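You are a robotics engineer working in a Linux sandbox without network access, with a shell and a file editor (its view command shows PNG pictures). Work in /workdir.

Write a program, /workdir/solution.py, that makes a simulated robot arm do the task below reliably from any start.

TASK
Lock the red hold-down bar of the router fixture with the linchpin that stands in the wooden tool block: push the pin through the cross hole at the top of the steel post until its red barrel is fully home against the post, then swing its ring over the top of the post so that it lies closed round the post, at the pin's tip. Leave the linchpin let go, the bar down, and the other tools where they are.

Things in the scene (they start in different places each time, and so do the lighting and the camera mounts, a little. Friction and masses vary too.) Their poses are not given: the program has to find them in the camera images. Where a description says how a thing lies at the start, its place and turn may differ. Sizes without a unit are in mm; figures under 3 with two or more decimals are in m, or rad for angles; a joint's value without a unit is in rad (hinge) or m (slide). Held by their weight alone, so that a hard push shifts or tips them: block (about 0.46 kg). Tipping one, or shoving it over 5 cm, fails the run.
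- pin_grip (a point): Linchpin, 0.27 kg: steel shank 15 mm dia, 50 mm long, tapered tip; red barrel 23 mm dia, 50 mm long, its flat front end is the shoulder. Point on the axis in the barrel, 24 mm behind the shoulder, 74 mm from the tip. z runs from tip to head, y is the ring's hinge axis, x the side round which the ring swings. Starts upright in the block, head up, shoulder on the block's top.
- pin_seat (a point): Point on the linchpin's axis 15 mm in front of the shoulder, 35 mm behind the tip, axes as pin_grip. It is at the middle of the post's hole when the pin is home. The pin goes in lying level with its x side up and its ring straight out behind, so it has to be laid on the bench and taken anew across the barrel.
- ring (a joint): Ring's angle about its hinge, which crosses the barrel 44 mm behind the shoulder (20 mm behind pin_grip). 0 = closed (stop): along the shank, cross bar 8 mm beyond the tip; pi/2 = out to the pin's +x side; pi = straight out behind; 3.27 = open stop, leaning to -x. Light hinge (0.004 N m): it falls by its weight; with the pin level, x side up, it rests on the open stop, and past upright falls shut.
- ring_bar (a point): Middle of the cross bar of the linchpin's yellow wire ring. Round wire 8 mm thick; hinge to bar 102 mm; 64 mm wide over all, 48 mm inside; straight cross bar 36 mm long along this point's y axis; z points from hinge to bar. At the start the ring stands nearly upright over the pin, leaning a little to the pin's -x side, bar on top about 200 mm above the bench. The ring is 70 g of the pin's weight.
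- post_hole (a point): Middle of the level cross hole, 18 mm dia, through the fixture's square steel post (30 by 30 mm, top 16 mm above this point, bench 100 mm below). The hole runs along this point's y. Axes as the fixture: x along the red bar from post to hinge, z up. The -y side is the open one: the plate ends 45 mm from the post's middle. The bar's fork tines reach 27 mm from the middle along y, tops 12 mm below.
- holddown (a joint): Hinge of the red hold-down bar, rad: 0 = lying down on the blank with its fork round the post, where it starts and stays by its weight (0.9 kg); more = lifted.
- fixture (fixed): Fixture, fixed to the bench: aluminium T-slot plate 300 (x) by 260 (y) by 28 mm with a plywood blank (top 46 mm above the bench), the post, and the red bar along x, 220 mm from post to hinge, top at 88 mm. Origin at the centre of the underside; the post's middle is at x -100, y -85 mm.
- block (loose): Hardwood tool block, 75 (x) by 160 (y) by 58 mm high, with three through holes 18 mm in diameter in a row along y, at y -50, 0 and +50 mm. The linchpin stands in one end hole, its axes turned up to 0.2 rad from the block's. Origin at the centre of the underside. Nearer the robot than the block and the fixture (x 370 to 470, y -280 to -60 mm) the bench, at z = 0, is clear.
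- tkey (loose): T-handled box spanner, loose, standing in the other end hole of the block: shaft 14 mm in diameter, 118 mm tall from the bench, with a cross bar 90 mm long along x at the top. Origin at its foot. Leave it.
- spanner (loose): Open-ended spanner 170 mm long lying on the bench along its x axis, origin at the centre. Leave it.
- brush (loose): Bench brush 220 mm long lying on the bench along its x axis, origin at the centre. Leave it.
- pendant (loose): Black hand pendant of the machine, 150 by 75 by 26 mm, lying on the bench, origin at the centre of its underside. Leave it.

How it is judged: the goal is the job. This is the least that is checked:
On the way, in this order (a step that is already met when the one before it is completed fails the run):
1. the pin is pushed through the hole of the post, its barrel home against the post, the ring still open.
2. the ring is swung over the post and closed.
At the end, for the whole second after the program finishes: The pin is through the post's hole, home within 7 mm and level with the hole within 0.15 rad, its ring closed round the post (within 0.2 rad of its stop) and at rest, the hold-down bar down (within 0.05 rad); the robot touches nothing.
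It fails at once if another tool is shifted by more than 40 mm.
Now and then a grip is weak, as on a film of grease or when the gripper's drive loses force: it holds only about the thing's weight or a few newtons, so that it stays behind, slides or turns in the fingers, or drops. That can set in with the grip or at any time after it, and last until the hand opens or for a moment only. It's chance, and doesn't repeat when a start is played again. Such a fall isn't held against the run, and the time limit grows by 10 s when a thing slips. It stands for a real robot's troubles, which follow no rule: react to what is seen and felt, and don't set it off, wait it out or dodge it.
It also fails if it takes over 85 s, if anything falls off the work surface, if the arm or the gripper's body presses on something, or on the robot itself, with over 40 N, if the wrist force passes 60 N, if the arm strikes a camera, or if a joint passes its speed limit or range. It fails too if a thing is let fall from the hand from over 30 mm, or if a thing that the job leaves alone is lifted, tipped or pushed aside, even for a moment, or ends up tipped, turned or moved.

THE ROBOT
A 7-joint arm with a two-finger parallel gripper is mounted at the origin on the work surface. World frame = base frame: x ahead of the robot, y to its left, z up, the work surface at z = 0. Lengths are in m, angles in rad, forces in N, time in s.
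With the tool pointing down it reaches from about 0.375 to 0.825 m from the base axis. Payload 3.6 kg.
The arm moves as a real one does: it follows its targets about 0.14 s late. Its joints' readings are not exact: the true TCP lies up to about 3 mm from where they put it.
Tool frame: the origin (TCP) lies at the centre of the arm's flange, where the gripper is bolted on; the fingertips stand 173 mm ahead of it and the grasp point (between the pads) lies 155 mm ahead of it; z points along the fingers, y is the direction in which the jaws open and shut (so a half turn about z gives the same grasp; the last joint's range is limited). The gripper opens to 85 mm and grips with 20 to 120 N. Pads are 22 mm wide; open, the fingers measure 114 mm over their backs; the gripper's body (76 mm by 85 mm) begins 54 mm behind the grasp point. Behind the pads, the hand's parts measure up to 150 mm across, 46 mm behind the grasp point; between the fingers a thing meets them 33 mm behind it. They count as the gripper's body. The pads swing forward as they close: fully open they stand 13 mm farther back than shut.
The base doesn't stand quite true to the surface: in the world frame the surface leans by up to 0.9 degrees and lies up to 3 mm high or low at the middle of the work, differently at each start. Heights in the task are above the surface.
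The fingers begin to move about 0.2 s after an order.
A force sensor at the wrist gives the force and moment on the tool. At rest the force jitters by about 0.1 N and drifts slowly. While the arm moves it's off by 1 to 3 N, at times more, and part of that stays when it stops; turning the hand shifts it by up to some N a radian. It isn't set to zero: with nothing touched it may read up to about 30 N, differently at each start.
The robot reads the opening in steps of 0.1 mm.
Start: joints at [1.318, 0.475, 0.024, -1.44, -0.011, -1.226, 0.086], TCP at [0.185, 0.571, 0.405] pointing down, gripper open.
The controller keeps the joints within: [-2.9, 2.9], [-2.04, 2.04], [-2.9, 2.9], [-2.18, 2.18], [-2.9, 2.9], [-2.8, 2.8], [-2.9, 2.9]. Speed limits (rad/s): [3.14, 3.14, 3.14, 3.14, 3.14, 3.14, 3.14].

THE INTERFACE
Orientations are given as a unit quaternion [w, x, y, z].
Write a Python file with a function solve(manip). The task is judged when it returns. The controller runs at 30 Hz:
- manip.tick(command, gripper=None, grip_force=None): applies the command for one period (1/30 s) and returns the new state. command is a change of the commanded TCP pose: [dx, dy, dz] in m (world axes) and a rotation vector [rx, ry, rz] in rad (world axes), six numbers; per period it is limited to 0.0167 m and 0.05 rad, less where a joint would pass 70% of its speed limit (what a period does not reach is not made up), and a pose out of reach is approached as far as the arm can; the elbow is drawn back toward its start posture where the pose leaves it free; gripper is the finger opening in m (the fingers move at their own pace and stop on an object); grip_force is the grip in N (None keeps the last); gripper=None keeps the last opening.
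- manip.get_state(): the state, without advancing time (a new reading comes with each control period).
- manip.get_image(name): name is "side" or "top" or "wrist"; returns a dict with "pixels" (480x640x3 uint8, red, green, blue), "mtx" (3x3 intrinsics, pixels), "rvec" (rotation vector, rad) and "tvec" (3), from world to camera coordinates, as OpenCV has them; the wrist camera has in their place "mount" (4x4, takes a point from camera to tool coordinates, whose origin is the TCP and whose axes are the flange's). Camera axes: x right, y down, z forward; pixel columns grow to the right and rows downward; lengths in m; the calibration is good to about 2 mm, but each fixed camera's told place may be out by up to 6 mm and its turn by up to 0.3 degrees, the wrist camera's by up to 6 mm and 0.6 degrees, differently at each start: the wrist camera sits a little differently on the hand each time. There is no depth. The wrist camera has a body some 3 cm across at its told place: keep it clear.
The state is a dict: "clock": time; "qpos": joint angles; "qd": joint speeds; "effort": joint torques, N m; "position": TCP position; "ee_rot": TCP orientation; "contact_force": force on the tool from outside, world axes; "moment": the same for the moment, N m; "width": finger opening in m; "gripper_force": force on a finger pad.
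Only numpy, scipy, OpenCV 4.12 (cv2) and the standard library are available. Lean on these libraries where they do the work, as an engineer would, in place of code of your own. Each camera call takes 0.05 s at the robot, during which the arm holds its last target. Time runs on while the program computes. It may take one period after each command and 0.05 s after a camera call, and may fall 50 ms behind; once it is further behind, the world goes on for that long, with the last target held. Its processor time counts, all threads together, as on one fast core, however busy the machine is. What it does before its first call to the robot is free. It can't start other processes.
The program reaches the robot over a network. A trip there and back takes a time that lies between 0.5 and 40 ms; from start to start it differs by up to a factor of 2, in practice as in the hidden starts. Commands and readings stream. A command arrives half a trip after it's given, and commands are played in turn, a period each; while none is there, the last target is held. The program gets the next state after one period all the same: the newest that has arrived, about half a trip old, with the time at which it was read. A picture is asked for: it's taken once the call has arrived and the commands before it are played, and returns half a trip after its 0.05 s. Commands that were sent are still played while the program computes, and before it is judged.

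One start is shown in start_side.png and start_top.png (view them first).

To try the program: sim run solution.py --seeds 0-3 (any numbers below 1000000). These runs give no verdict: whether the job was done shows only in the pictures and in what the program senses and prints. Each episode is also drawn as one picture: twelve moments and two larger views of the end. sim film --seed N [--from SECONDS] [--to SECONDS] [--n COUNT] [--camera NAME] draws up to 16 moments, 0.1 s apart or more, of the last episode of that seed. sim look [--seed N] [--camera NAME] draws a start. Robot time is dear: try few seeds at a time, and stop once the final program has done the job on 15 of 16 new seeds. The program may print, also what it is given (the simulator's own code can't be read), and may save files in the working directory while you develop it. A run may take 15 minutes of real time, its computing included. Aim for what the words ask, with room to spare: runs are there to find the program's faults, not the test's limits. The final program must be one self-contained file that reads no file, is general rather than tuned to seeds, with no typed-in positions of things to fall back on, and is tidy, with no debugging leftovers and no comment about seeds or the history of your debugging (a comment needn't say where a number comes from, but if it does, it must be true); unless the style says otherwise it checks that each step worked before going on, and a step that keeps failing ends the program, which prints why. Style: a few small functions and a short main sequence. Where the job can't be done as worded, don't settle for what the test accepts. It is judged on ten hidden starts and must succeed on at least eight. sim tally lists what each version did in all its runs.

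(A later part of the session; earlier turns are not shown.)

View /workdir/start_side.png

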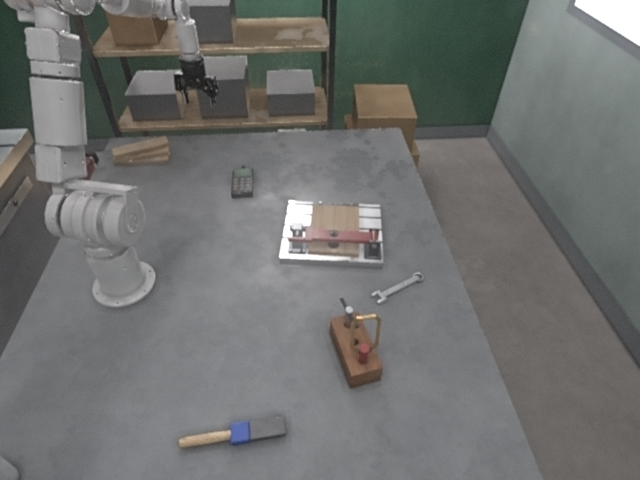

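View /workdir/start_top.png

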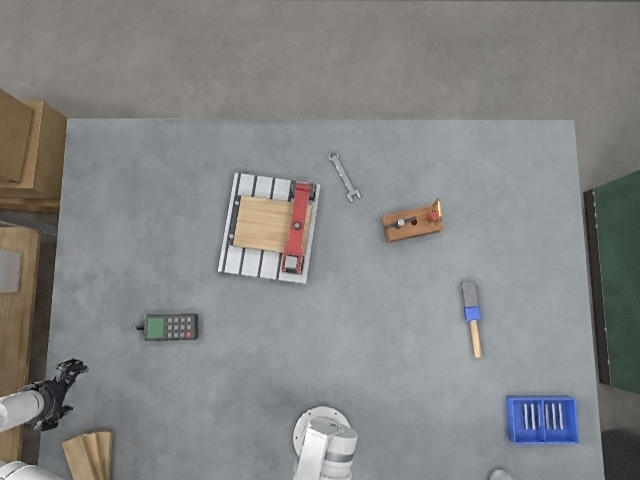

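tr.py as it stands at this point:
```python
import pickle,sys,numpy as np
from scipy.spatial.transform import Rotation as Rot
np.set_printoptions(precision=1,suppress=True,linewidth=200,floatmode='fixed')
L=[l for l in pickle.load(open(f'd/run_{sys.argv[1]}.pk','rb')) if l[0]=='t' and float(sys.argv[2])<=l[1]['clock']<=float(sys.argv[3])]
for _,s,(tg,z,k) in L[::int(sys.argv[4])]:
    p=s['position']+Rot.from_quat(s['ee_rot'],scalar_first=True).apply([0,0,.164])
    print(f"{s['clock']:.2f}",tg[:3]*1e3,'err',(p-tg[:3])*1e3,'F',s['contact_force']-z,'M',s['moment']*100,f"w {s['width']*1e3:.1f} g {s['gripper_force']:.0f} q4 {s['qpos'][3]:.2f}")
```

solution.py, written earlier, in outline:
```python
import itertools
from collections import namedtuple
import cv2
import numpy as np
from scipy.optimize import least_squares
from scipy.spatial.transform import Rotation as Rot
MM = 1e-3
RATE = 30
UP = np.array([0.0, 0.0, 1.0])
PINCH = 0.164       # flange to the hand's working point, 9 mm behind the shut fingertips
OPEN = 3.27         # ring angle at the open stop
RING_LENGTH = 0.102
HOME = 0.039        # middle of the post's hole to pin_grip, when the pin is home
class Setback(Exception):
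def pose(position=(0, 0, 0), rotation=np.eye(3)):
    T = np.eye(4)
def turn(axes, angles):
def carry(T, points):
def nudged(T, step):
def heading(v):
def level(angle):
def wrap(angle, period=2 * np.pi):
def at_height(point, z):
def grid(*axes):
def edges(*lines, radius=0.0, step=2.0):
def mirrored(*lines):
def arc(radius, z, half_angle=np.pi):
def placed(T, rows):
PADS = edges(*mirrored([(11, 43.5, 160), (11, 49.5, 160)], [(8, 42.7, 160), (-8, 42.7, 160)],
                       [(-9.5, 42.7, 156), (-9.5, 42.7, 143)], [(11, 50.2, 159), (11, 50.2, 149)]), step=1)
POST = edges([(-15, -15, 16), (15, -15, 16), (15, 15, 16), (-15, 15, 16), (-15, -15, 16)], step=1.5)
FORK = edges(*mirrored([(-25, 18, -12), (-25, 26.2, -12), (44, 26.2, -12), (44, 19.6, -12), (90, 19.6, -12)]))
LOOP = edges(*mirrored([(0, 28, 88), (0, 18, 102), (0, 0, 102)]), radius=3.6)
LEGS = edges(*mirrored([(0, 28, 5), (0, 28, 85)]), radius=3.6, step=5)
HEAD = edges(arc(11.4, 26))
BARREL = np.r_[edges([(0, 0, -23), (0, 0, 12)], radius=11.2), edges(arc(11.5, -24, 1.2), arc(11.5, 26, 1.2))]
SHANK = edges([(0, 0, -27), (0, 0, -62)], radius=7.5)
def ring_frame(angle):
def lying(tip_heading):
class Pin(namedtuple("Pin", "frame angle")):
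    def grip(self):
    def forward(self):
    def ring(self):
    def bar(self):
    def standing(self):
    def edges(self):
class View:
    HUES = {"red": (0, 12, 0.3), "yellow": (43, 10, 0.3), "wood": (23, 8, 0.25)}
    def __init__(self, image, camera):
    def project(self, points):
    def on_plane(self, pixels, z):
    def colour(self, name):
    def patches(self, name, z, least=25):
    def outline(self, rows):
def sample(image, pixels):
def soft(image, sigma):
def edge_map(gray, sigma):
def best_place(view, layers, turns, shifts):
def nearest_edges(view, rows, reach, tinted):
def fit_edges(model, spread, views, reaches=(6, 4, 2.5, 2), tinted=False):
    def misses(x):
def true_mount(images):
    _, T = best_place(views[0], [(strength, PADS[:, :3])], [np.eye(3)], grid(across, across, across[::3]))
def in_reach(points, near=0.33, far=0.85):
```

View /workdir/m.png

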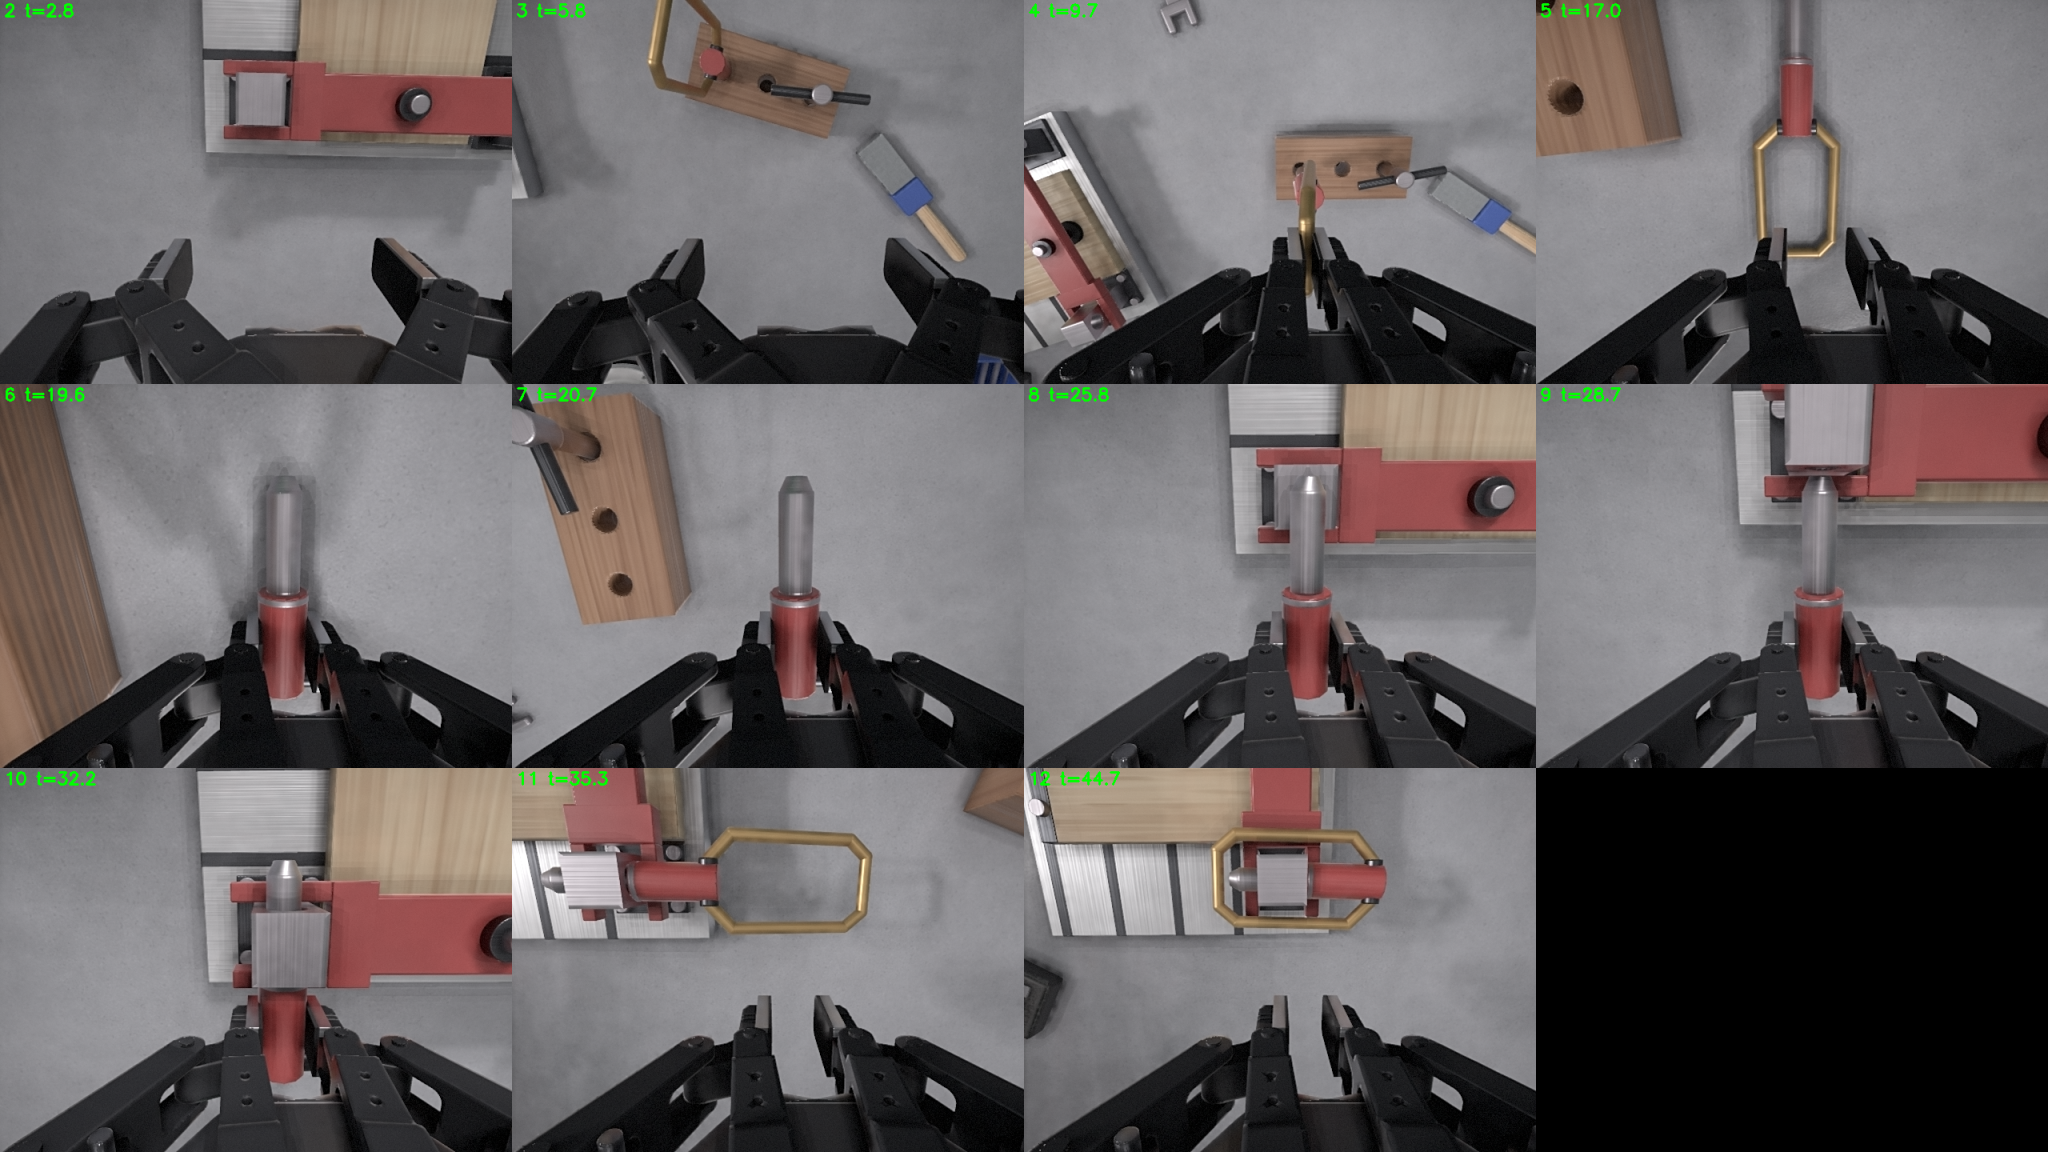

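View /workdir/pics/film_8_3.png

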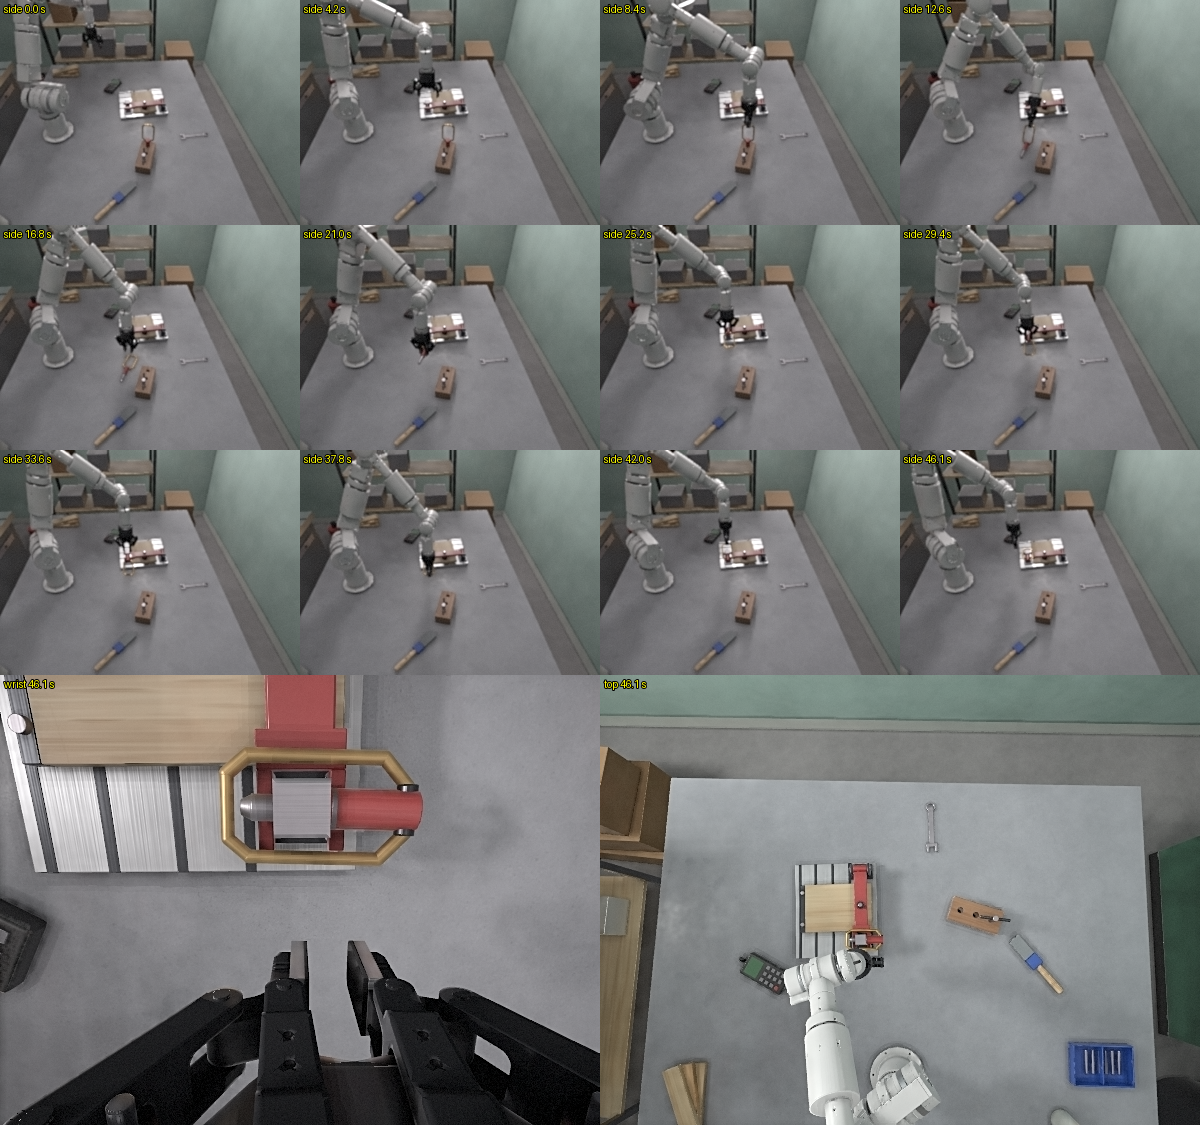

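```bash
cd /workdir; cat > t8.py <<'E'
from solution import *
import pickle,glob,subprocess
np.set_printoptions(precision=3,suppress=True,linewidth=200)
L=pickle.load(open('d/run_74385c.pk','rb'))
S=[l[1] for l in L if l[0]=='t']
for s in S[::45]: print(round(s['clock'],1),s['position'],s['qpos'])
S=S[::8]
Q=np.array([s['qpos'] for s in S]);P=np.array([s['position'] for s in S]);RR=Rot.from_quat([s['ee_rot'] for s in S],scalar_first=True)
for sg in itertools.product((1,-1),repeat=2):
    ax=[('z',1),('y',1),('z',1),('y',sg[0]),('z',1),('y',sg[1]),('z',1)]
    R=Rot.identity(len(Q));A=[]
    for k,(a,g) in enumerate(ax):
        R=R*Rot.from_euler(a,g*Q[:,k]);A.append(R.as_matrix()[:,:,[0,2]] if k%2==0 else R.as_matrix()[:,:,[0,2]])
    print(sg,(R.inv()*RR).as_rotvec().std(0))
    A=np.concatenate(A,2).reshape(-1,14);c=np.linalg.lstsq(A,P.ravel(),rcond=1e-6)[0];print(c,np.abs(A@c-P.ravel()).max())
E
python3 t8.py; for s in $(seq 12 41); do sim look --seed $s --camera top; done | tail -1
cat > t9.py <<'E'
from solution import *
import pickle
np.set_printoptions(precision=3,suppress=True,linewidth=200)
ref=pickle.load(open('d/e1_0.529.pk','rb'))[0]
for n,i in enumerate(range(8,50)):
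    image=dict(ref,pixels=np.ascontiguousarray(cv2.imread(f'pics/look_{i}.png')[...,::-1]))
    top = View(image, np.linalg.inv(pose(np.ravel(image["tvec"]), cv2.Rodrigues(np.array(image["rvec"]))[0])))
    post=rough_post(top); block=largest_in_reach(top, "wood", 0.058, "block", away_from=carry(post, (0.100, 0.085, -0.05))).mean(axis=0)
    bar=carry(post,(0,-.161,0))
    print(n,post[:2,3],round(heading(post[:3,0]),2),block[:2],'bar r %.3f'%np.hypot(*bar[:2]),'bar0-block %.3f'%np.linalg.norm((carry(post,(0,-.22,0))-block)[:2]))
E
python3 t9.py
```

```text
0.2 [0.186 0.571 0.402] [ 1.314  0.479  0.026 -1.44  -0.008 -1.224  0.084]
1.7 [0.336 0.239 0.359] [ 0.883  0.205 -0.176 -1.977  0.04  -0.956 -0.829]
3.5 [0.425 0.042 0.36 ] [ 0.416  0.25  -0.251 -1.925  0.076 -0.974 -1.525]
5.0 [ 0.403 -0.176  0.414] [ 0.078  0.266 -0.466 -1.779  0.13  -1.119 -0.823]
6.7 [ 0.5   -0.179  0.398] [-0.012  0.43  -0.344 -1.581  0.15  -1.152 -0.134]
8.2 [ 0.511 -0.174  0.364] [-0.094  0.445 -0.211 -1.627  0.103 -1.078 -0.046]
9.7 [ 0.511 -0.174  0.433] [-0.149  0.369 -0.132 -1.54   0.05  -1.235 -0.   ]
11.2 [ 0.439 -0.029  0.331] [ 0.288  0.373 -0.139 -1.977 -0.494 -1.156  0.817]
12.8 [0.457 0.021 0.221] [ 0.383  0.598 -0.148 -1.994 -0.477 -0.981  0.98 ]
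14.2 [ 0.437 -0.029  0.181] [ 0.006  0.516  0.041 -2.125 -0.04  -0.5    0.459]
15.8 [ 0.428 -0.042  0.243] [ 0.133  0.422 -0.157 -2.058  0.105 -0.663  0.852]
17.4 [ 0.411 -0.073  0.251] [ 0.261  0.467 -0.422 -2.025  0.287 -0.706  1.609]
18.9 [ 0.392 -0.138  0.185] [ 0.022  0.58  -0.335 -2.075  0.357 -0.542  1.378]
20.5 [ 0.392 -0.137  0.299] [ 0.137  0.382 -0.454 -1.985  0.225 -0.829  1.509]
22.1 [ 0.396 -0.106  0.311] [ 0.079  0.297 -0.273 -2.023  0.106 -0.835  1.053]
23.6 [ 0.407 -0.003  0.311] [ 0.033  0.221  0.084 -2.099 -0.026 -0.821 -0.505]
25.1 [0.413 0.05  0.306] [ 0.121  0.237  0.131 -2.093 -0.044 -0.813 -1.351]
26.6 [0.413 0.051 0.287] [ 0.214  0.285  0.022 -2.094 -0.009 -0.762 -1.389]
28.1 [0.415 0.024 0.261] [ 0.209  0.345 -0.052 -2.106  0.029 -0.688 -1.492]
29.7 [0.413 0.035 0.258] [ 0.262  0.355 -0.082 -2.104  0.045 -0.686 -1.479]
31.2 [0.411 0.072 0.258] [ 0.358  0.361 -0.093 -2.094  0.052 -0.689 -1.399]
32.8 [0.41  0.08  0.258] [ 0.387  0.365 -0.104 -2.089  0.063 -0.69  -1.392]
34.3 [0.379 0.04  0.315] [ 0.49   0.246 -0.307 -2.082  0.099 -0.826 -0.678]
35.9 [ 0.386 -0.021  0.282] [ 0.433  0.364 -0.45  -2.072  0.23  -0.758 -0.23 ]
37.4 [ 0.417 -0.043  0.239] [ 0.3    0.482 -0.382 -2.036  0.279 -0.672 -0.321]
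38.9 [ 0.416 -0.045  0.254] [ 0.31   0.454 -0.397 -2.024  0.261 -0.712 -0.306]
40.4 [0.414 0.011 0.352] [ 0.474  0.275 -0.399 -1.94   0.128 -0.95  -0.042]
41.9 [0.409 0.136 0.326] [ 0.636  0.308 -0.254 -1.956  0.097 -0.89   0.276]
43.4 [0.408 0.158 0.286] [ 0.644  0.372 -0.213 -1.99   0.11  -0.79   0.309]
(1, 1) [0.619 0.763 0.119]
[ 0.13   0.207 -0.29   0.035  0.816  0.035  0.088  0.166  0.119  0.166 -0.086 -0.047  0.014 -0.047] 0.05657275717550291
(1, -1) [1.765 1.838 1.088]
[ 0.128  0.226 -0.28   0.043  0.802  0.043  0.052  0.048  0.16   0.048 -0.114  0.032  0.013  0.032] 0.06481881399200823
(-1, 1) [0.982 1.543 0.455]
[ 0.035  0.268 -0.178  0.208  0.144  0.208 -0.059  0.259  0.236  0.259 -0.117  0.02   0.011  0.02 ] 0.05650628167104796
(-1, -1) [0. 0. 0.]
[ 0.037  0.279 -0.179  0.222  0.189  0.222 -0.01   0.2    0.015  0.2    0.046  0.06   0.012  0.06 ] 0.05686848087006341
picture: /workdir/pics/look_49.png
0 [0.456 0.25 ] -0.28 [ 0.585 -0.113] bar r 0.422 bar0-block 0.243
1 [0.392 0.133] 0.37 [ 0.452 -0.238] bar r 0.451 bar0-block 0.167
2 [0.445 0.175] -0.27 [ 0.576 -0.192] bar r 0.402 bar0-block 0.245
3 [0.408 0.108] 0.09 [ 0.493 -0.234] bar r 0.425 bar0-block 0.139
4 [0.406 0.189] -0.26 [ 0.499 -0.213] bar r 0.366 bar0-block 0.241
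5 [0.473 0.094] -0.09 [ 0.54  -0.308] bar r 0.462 bar0-block 0.203
6 [0.461 0.142] -0.07 [ 0.58  -0.214] bar r 0.450 bar0-block 0.191
7 [0.352 0.235] -0.17 [ 0.435 -0.158] bar r 0.334 bar0-block 0.213
8 [0.445 0.058] 0.21 [ 0.547 -0.325] bar r 0.488 bar0-block 0.177
9 [0.415 0.197] 0.27 [ 0.492 -0.104] bar r 0.460 bar0-block 0.091
10 [0.459 0.06 ] -0.25 [ 0.532 -0.326] bar r 0.430 bar0-block 0.214
11 [0.408 0.058] -0.27 [ 0.534 -0.306] bar r 0.377 bar0-block 0.240
12 [0.324 0.293] -0.17 [ 0.445 -0.143] bar r 0.325 bar0-block 0.271
13 [0.452 0.06 ] -0.12 [ 0.517 -0.317] bar r 0.445 bar0-block 0.182
14 [0.462 0.177] 0.28 [ 0.517 -0.153] bar r 0.507 bar0-block 0.118
15 [0.418 0.133] -0.3 [ 0.525 -0.308] bar r 0.371 bar0-block 0.288
16 [0.328 0.21 ] -0.03 [ 0.449 -0.175] bar r 0.328 bar0-block 0.208
17 [0.442 0.134] -0.08 [ 0.498 -0.229] bar r 0.430 bar0-block 0.161
18 [0.398 0.133] -0.27 [ 0.543 -0.272] bar r 0.355 bar0-block 0.281
19 [0.48  0.265] -0.25 [ 0.54 -0.13] bar r 0.453 bar0-block 0.215
20 [0.414 0.141] 0.07 [ 0.519 -0.232] bar r 0.425 bar0-block 0.178
21 [0.464 0.194] -0.24 [ 0.571 -0.179] bar r 0.428 bar0-block 0.225
22 [ 0.461 -0.02 ] 0.14 [ 0.559 -0.327] bar r 0.515 bar0-block 0.112
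23 [0.408 0.16 ] -0.24 [ 0.514 -0.216] bar r 0.369 bar0-block 0.228
24 [0.395 0.172] 0.02 [ 0.498 -0.182] bar r 0.399 bar0-block 0.166
25 [0.404 0.104] -0.03 [ 0.509 -0.245] bar r 0.403 bar0-block 0.171
26 [0.428 0.113] 0.16 [ 0.52  -0.213] bar r 0.457 bar0-block 0.122
27 [0.392 0.194] -0.09 [ 0.506 -0.152] bar r 0.379 bar0-block 0.185
28 [0.424 0.086] -0.29 [ 0.492 -0.344] bar r 0.384 bar0-block 0.256
29 [0.364 0.223] -0.09 [ 0.489 -0.183] bar r 0.356 bar0-block 0.236
30 [0.409 0.053] 0.13 [ 0.542 -0.273] bar r 0.443 bar0-block 0.151
31 [0.387 0.223] 0.01 [ 0.467 -0.138] bar r 0.393 bar0-block 0.161
32 [0.405 0.171] -0.05 [ 0.553 -0.181] bar r 0.398 bar0-block 0.206
33 [0.434 0.147] -0.15 [ 0.546 -0.255] bar r 0.411 bar0-block 0.234
34 [0.41  0.112] 0.13 [ 0.516 -0.244] bar r 0.433 bar0-block 0.159
35 [ 0.461 -0.003] 0.35 [ 0.516 -0.373] bar r 0.538 bar0-block 0.164
36 [0.415 0.119] -0.04 [ 0.543 -0.24 ] bar r 0.410 bar0-block 0.195
37 [0.373 0.183] 0.21 [ 0.437 -0.184] bar r 0.407 bar0-block 0.152
38 [0.41  0.093] 0.11 [ 0.519 -0.269] bar r 0.433 bar0-block 0.167
39 [0.456 0.206] -0.07 [ 0.569 -0.15 ] bar r 0.447 bar0-block 0.188
40 [0.419 0.09 ] -0.26 [ 0.539 -0.291] bar r 0.383 bar0-block 0.245
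41 [0.511 0.181] 0.26 [ 0.571 -0.197] bar r 0.554 bar0-block 0.166
```

```bash
cd /workdir; cat > kin.py <<'E'
from solution import *
import pickle
np.set_printoptions(precision=3,suppress=True,linewidth=200)
L=pickle.load(open('d/run_74385c.pk','rb'))
S=[l[1] for l in L if l[0]=='t'][::4]
Q=np.array([s['qpos'] for s in S]);P=np.array([s['position'] for s in S]);RR=Rot.from_quat([s['ee_rot'] for s in S],scalar_first=True)
ax=[('z',1),('y',1),('z',1),('y',-1),('z',1),('y',-1),('z',1)]
def fr(Q):
    R=Rot.identity(len(Q));A=[]
    for k,(a,g) in enumerate(ax):
        R=R*Rot.from_euler(a,g*Q[:,k]);A.append(R.as_matrix())
    return R,np.concatenate(A,2)
R,A=fr(Q); off=(R.inv()*RR).mean(); print(off.as_rotvec())
c=np.linalg.lstsq(A.reshape(-1,21),P.ravel(),rcond=1e-6)[0];print(c.reshape(7,3),np.abs(A@c-P).max())
q0=np.array([1.318, 0.475, 0.024, -1.44, -0.011, -1.226, 0.086])
def ik(p,yaw):
    Rt=Rot.from_euler('xz',[np.pi,yaw]); qs=q0.copy(); qs[0]=heading(p); qs[6]=qs[0]-yaw; qs[3]=-2
    def f(q):
        R,A=fr(q[None]); return np.r_[(A@c)[0]-p,.3*((R*off)[0]*Rt.inv()).as_rotvec(),.003*(q[2]-0)]
    return least_squares(f,qs).x
for z in(.01,.08,.2):
  for yaw in (0,1.57,-1.57): print(z,yaw,np.array([ik(np.array([r,0,z+.164]),yaw)[3] for r in (.3,.33,.35,.375,.4,.45)]))
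print(np.array([ik(np.array([r,0,.25+.164]),0)[3] for r in (.6,.7,.8)]))
I=[cv2.resize(cv2.imread(f'pics/look_{i+8}.png')[110:350,170:500],None,fx=1.5,fy=1.5,interpolation=cv2.INTER_CUBIC) for i in (9,14,22,26,30,37,35,17,7,12,16,18)]
cv2.imwrite('m.png',np.vstack([np.hstack(I[i:i+4]) for i in (0,4,8)]))
E
python3 kin.py
```

View /workdir/m.png

```text
[0.    0.    3.141]
[[ 0.     0.035  0.248]
 [-0.     0.035  0.244]
 [ 0.    -0.03   0.244]
 [ 0.    -0.03   0.198]
 [-0.    -0.028  0.198]
 [ 0.    -0.028  0.072]
 [ 0.    -0.     0.072]] 7.216449660063518e-16
0.01 0 [-2.47  -2.395 -2.344 -2.281 -2.217 -2.085]
0.01 1.57 [-2.47  -2.395 -2.344 -2.281 -2.217 -2.085]
0.01 -1.57 [-2.47  -2.395 -2.344 -2.281 -2.217 -2.085]
0.08 0 [-2.411 -2.341 -2.293 -2.232 -2.17  -2.042]
0.08 1.57 [-2.411 -2.341 -2.293 -2.232 -2.17  -2.042]
0.08 -1.57 [-2.411 -2.341 -2.293 -2.232 -2.17  -2.042]
0.2 0 [-2.241 -2.18  -2.138 -2.083 -2.027 -1.908]
0.2 1.57 [-2.241 -2.18  -2.138 -2.083 -2.027 -1.908]
0.2 -1.57 [-2.241 -2.18  -2.138 -2.083 -2.027 -1.908]
[-1.42  -1.064 -0.509]
```

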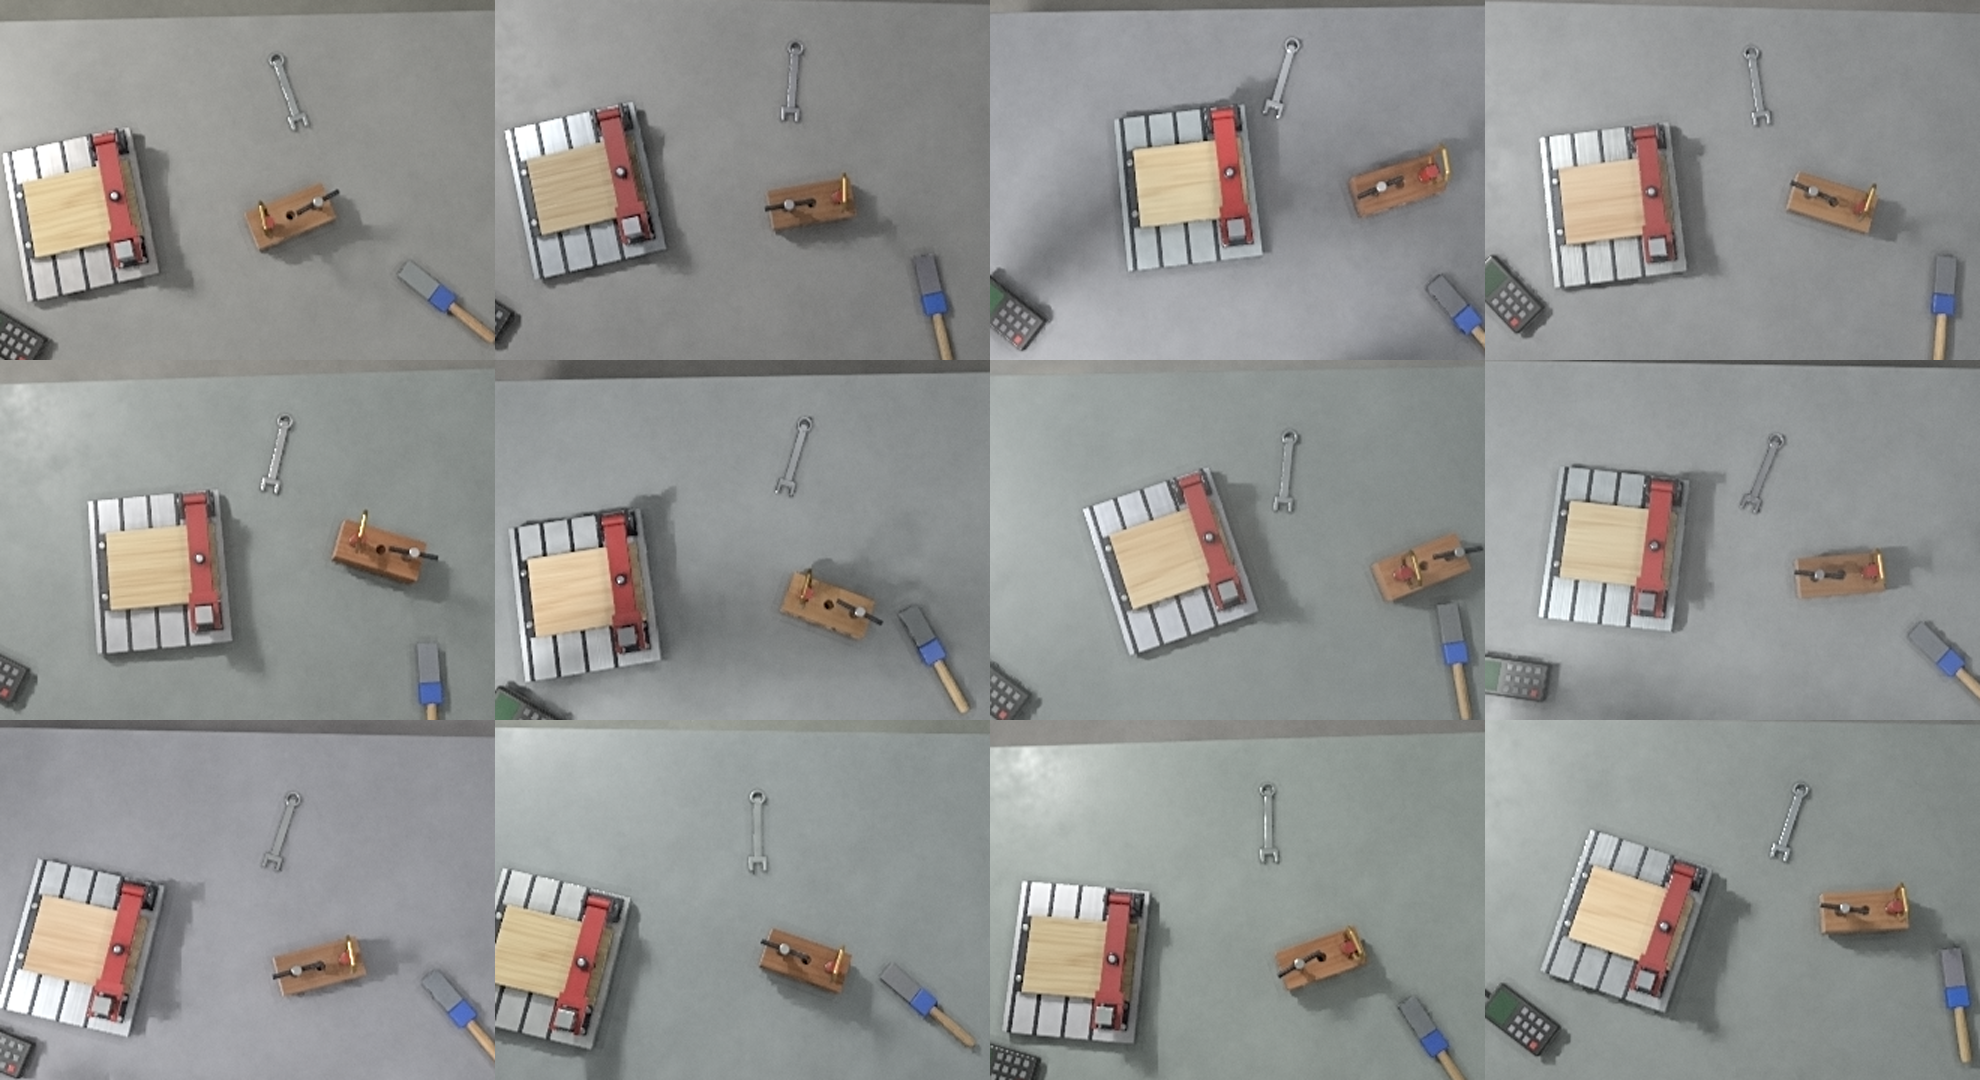

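```bash
cd /workdir; cat solution.py > ex2.py; cat >> ex2.py <<'E'
def solve(manip):
    import pickle
    image = manip.get_image("top")
    top = View(image, np.linalg.inv(pose(np.ravel(image["tvec"]), cv2.Rodrigues(np.array(image["rvec"]))[0])))
    post=rough_post(top); block=largest_in_reach(top, "wood", 0.058, "block", away_from=carry(post, (0.100, 0.085, -0.05))).mean(axis=0)
    print(post[:2,3].round(3),round(heading(post[:3,0]),2),block[:2].round(3),'r',[np.hypot(*carry(post,(0,-d,0))[:2]).round(3) for d in(.094,.161)],carry(np.linalg.inv(post),block).round(3))
    pickle.dump(image,open(f'd/top_{block[0]:.4f}.pk','wb'))
E
sim run ex2.py --seeds 12,16,18,14,22 | grep -v peaks
cat > t10.py <<'E'
from solution import *
import pickle
np.set_printoptions(precision=2,suppress=True,linewidth=200)
L=pickle.load(open('d/run_74385c.pk','rb'))
I=[(l[1],L[k+1][1]) for k,l in enumerate(L) if l[0]=='i' and l[2][0]=='wrist']
M=true_mount([I[0][0],I[1][0]])
def V(i): s=I[i][1]; return View(I[i][0],pose(s['position'],Rot.from_quat(s['ee_rot'],scalar_first=True).as_matrix())@M)
def draw(v,rows,box,k=5):
    x,y,w,h=box
    im=cv2.resize(v.rgb[y:y+h,x:x+w,::-1].astype(np.uint8),None,fx=k,fy=k,interpolation=cv2.INTER_CUBIC)
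    for p in v.project(v.outline(rows)): cv2.circle(im,tuple(np.round((p-[x,y]+.5)*k-.5).astype(int).tolist()),1,(0,255,0),-1)
    return im
def E(l,r,n): l=np.array(l,float); return edges(l,radius=r,step=np.linalg.norm(l[1]-l[0])/n)
def model(T,ang,p):
    y0,z1,z2,yb,r,rb,zs=p
    ring=np.vstack([E(l,r,n) for ll,n in (([(0,y0*.7+28*.3,z1*.3),(0,y0*.2+28*.8,z1*.8)],4),([(0,28,z1+3),(0,28,z2-3)],15),([(0,28*.8+yb*.2,z2*.8+102*.2),(0,28*.2+yb*.8,z2*.2+102*.8)],4),([(0,yb-2,102),(0,0,102)],6)) for l in mirrored(ll)])
    b=np.vstack([E([(0,0,-17),(0,0,12)],rb,12),edges(arc(11.5,zs,1),arc(11.5,26,1),step=9)])
    return np.r_[placed(T,b),placed(T@ring_frame(ang),ring)]
p0=np.array([14,15,92,18,3.6,11.2,-19.5]);out=[]
post=pose([.4082,.1166,.0969],turn('z',.058)); sc=Scene(post,0,0,0)
for i,g,box in((5,Pin(pose([.3924,-.1386,.007],lying(-1.954)),np.pi+.07),(240,30,170,310)),(11,seated(sc,OPEN),(130,50,330,170)),(12,seated(sc,0),(220,50,250,170))):
    v=V(i)
    for sp in ([2,2,2,1,.5,.5,1],[1e-3]*7):
        mod=lambda x:model(nudged(g.frame,x),g.angle,p0+x[6:])
        x,q=fit_edges(mod,[3*MM]*3+[.05,.01,.03]+sp,[v],(8,5,3,2,2),True); print(i,nudged(g.frame,x)[:3,3]*1e3,x[3:6],p0+x[6:],q)
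    im=draw(v,mod(x),box,4); out.append(im if i==5 else np.rot90(im))
cv2.imwrite('m.png',np.hstack([np.pad(o,((0,1320-len(o)),(0,0),(0,0))) for o in out]))
E
python3 t10.py
```

View /workdir/m.png

```text
seed 12: ran (1.39 s)
  printed:
    [0.349 0.271] -0.19 [ 0.462 -0.165] r [np.float64(0.376), np.float64(0.338)] [ 0.193 -0.406 -0.042]
seed 16: ran (1.38 s)
  printed:
    [0.368 0.212] -0.07 [ 0.472 -0.179] r [np.float64(0.38), np.float64(0.361)] [ 0.13  -0.383 -0.042]
seed 18: ran (1.39 s)
  printed:
    [0.395 0.131] -0.27 [ 0.54  -0.274] r [np.float64(0.372), np.float64(0.353)] [ 0.249 -0.351 -0.042]
seed 14: ran (1.37 s)
  printed:
    [0.457 0.153] 0.28 [ 0.514 -0.174] r [np.float64(0.488), np.float64(0.502)] [-0.037 -0.33  -0.042]
seed 22: ran (1.39 s)
  printed:
    [ 0.476 -0.023] 0.1 [ 0.564 -0.327] r [np.float64(0.5), np.float64(0.526)] [ 0.056 -0.312 -0.042]
5 run
5 [ 390.9  -142.54    6.05] [ 0.    0.01 -0.01] [ 13.4   15.23  91.95  18.18   3.88  10.67 -19.2 ] 0.9627659574468085
5 [ 390.77 -142.3     5.61] [-0.    0.01 -0.  ] [ 14.   15.   92.   18.    3.6  11.2 -19.5] 0.8936170212765957
11 [411.21  76.21  92.96] [-0.02 -0.01 -0.01] [ 14.04  14.18  90.59  17.84   3.64  10.8  -20.19] 0.9840425531914894
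11 [411.57  76.34  94.  ] [-0.03 -0.02 -0.01] [ 14.   15.   92.   18.    3.6  11.2 -19.5] 0.973404255319149
12 [411.13  76.57  92.61] [-0.03  0.   -0.  ] [ 14.44  13.8   90.2   17.66   3.7   10.91 -20.42] 0.9627659574468085
12 [411.06  76.58  92.61] [-0.03  0.01  0.  ] [ 14.   15.   92.   18.    3.6  11.2 -19.5] 0.7925531914893617
```

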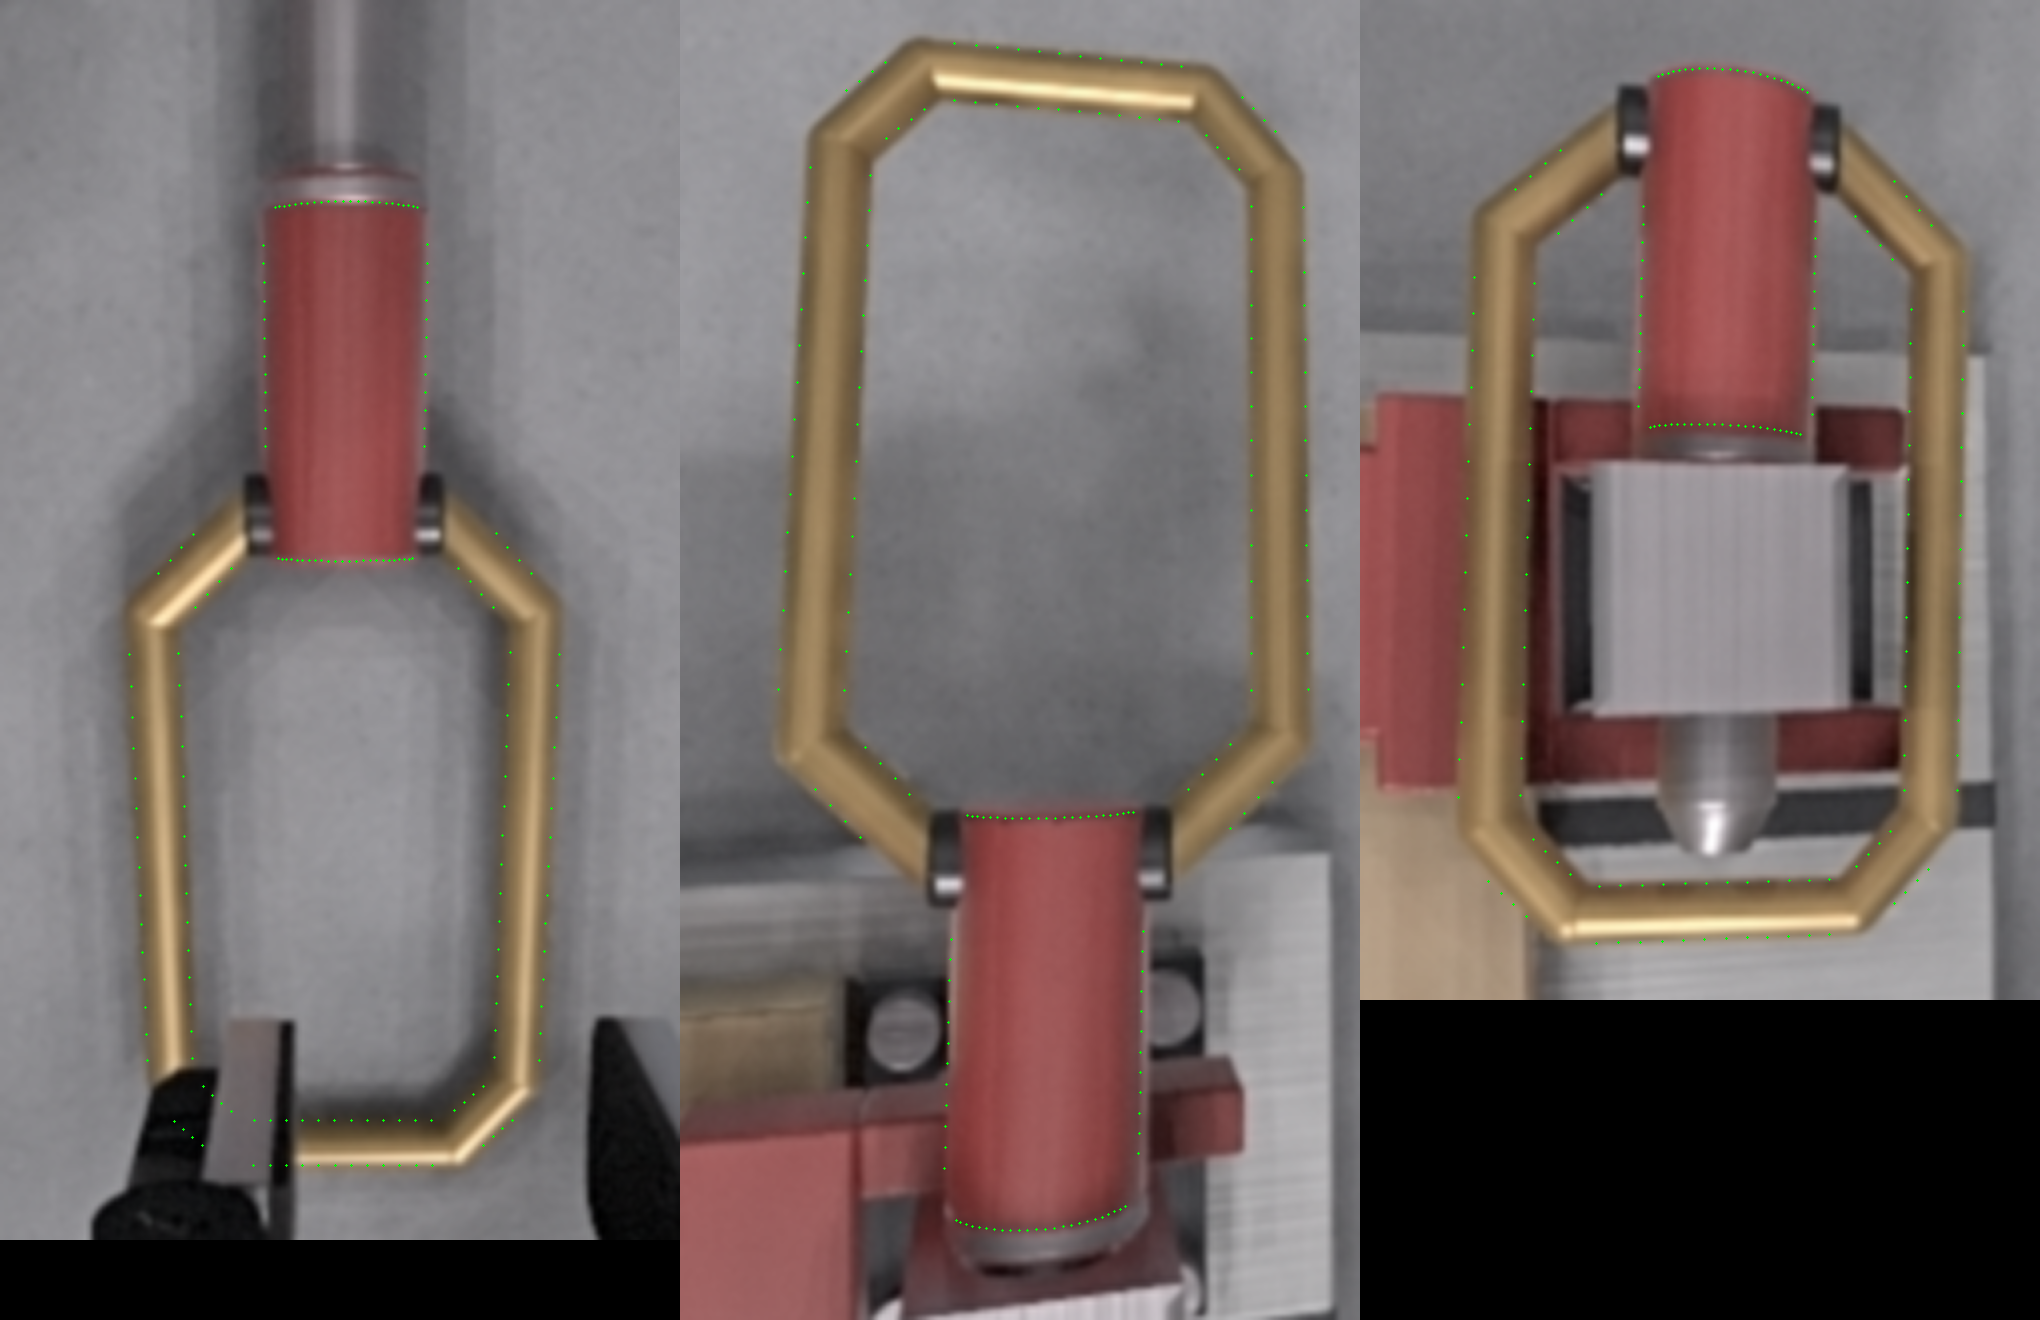

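```bash
cd /workdir; sed -i '/^for z in/,$d' kin.py; cat >> kin.py <<'E'
def ik(p,yaw,q3):
    Rt=Rot.from_euler('xz',[np.pi,yaw]); qs=q0.copy(); qs[0]=heading(p); qs[6]=qs[0]-yaw; qs[3]=-2
    def f(q):
        R,A=fr(q[None]); return np.r_[(A@c)[0]-p,.3*((R*off)[0]*Rt.inv()).as_rotvec(),.03*(q[2]-q3)]
    return least_squares(f,qs).x
for z in(.01,.09):
  for q3 in (0.2,0,-.2,-.4,-.7,-1.1): print(z,q3,np.array([ik(np.array([r,0,z+.164]),0,q3)[3] for r in (.3,.33,.35,.375,.4,.45)]))
E
python3 kin.py | tail -12; python3 tr.py 74385c 0 0.5 1
```

```text
0.01 0.2 [-2.538 -2.459 -2.407 -2.342 -2.277 -2.144]
0.01 0 [-2.47  -2.395 -2.344 -2.281 -2.217 -2.085]
0.01 -0.2 [-2.402 -2.33  -2.281 -2.219 -2.155 -2.026]
0.01 -0.4 [-2.34  -2.27  -2.221 -2.16  -2.098 -1.97 ]
0.01 -0.7 [-2.269 -2.198 -2.149 -2.089 -2.026 -1.899]
0.01 -1.1 [-2.214 -2.141 -2.092 -2.03  -1.967 -1.839]
0.09 0.2 [-2.437 -2.369 -2.323 -2.264 -2.204 -2.079]
0.09 0 [-2.4   -2.33  -2.283 -2.223 -2.161 -2.034]
0.09 -0.2 [-2.362 -2.29  -2.241 -2.179 -2.117 -1.988]
0.09 -0.4 [-2.321 -2.248 -2.198 -2.135 -2.072 -1.941]
0.09 -0.7 [-2.259 -2.183 -2.133 -2.07  -2.006 -1.875]
0.09 -1.1 [-2.182 -2.109 -2.06  -1.998 -1.936 -1.807]
0.18 [185.2 571.0 238.0] err [-0.1  0.3  0.1] F [ 0.1 -0.4  0.1] M [-0.1 -7.9 -3.5] w 85.5 g 0 q4 -1.44
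0.22 [185.5 570.2 237.9] err [-0.4  1.1  0.2] F [0.1 0.1 0.1] M [ 0.3 -8.5 -3.4] w 85.5 g 0 q4 -1.44
0.25 [186.1 568.9 237.7] err [-1.0  2.4  0.4] F [ 0.0 -0.1 -0.2] M [-0.7 -8.2 -4.0] w 85.5 g 0 q4 -1.44
0.28 [187.0 567.1 237.5] err [-1.6  4.2  0.7] F [-0.1 -0.4 -0.3] M [-2.1 -8.5 -4.7] w 85.5 g 0 q4 -1.44
0.32 [188.1 564.7 237.1] err [-2.3  6.8  1.1] F [-0.4  0.3 -0.3] M [ 0.2 -8.0 -4.1] w 85.5 g 0 q4 -1.44
0.35 [189.4 561.8 236.7] err [-3.1  9.7  1.7] F [ 0.1  0.7 -0.2] M [ 5.5 -8.3 -3.6] w 85.5 g 0 q4 -1.44
0.38 [190.9 558.4 236.3] err [-4.1 12.2  2.3] F [ 0.3  0.8 -0.4] M [ 3.2 -8.5 -4.1] w 85.5 g 0 q4 -1.44
0.42 [192.7 554.5 235.7] err [-5.4 14.5  2.8] F [ 0.2  0.8 -0.5] M [ 1.7 -9.9 -4.4] w 85.5 g 0 q4 -1.45
0.45 [194.7 550.1 235.1] err [-7.0 17.0  3.2] F [-0.3  0.2 -0.4] M [ 2.4 -6.9 -4.0] w 85.5 g 0 q4 -1.45
0.48 [196.9 545.1 234.4] err [-8.7 19.4  3.8] F [ 0.2 -0.5  0.1] M [ 1.7 -7.4 -4.2] w 85.5 g 0 q4 -1.46
```

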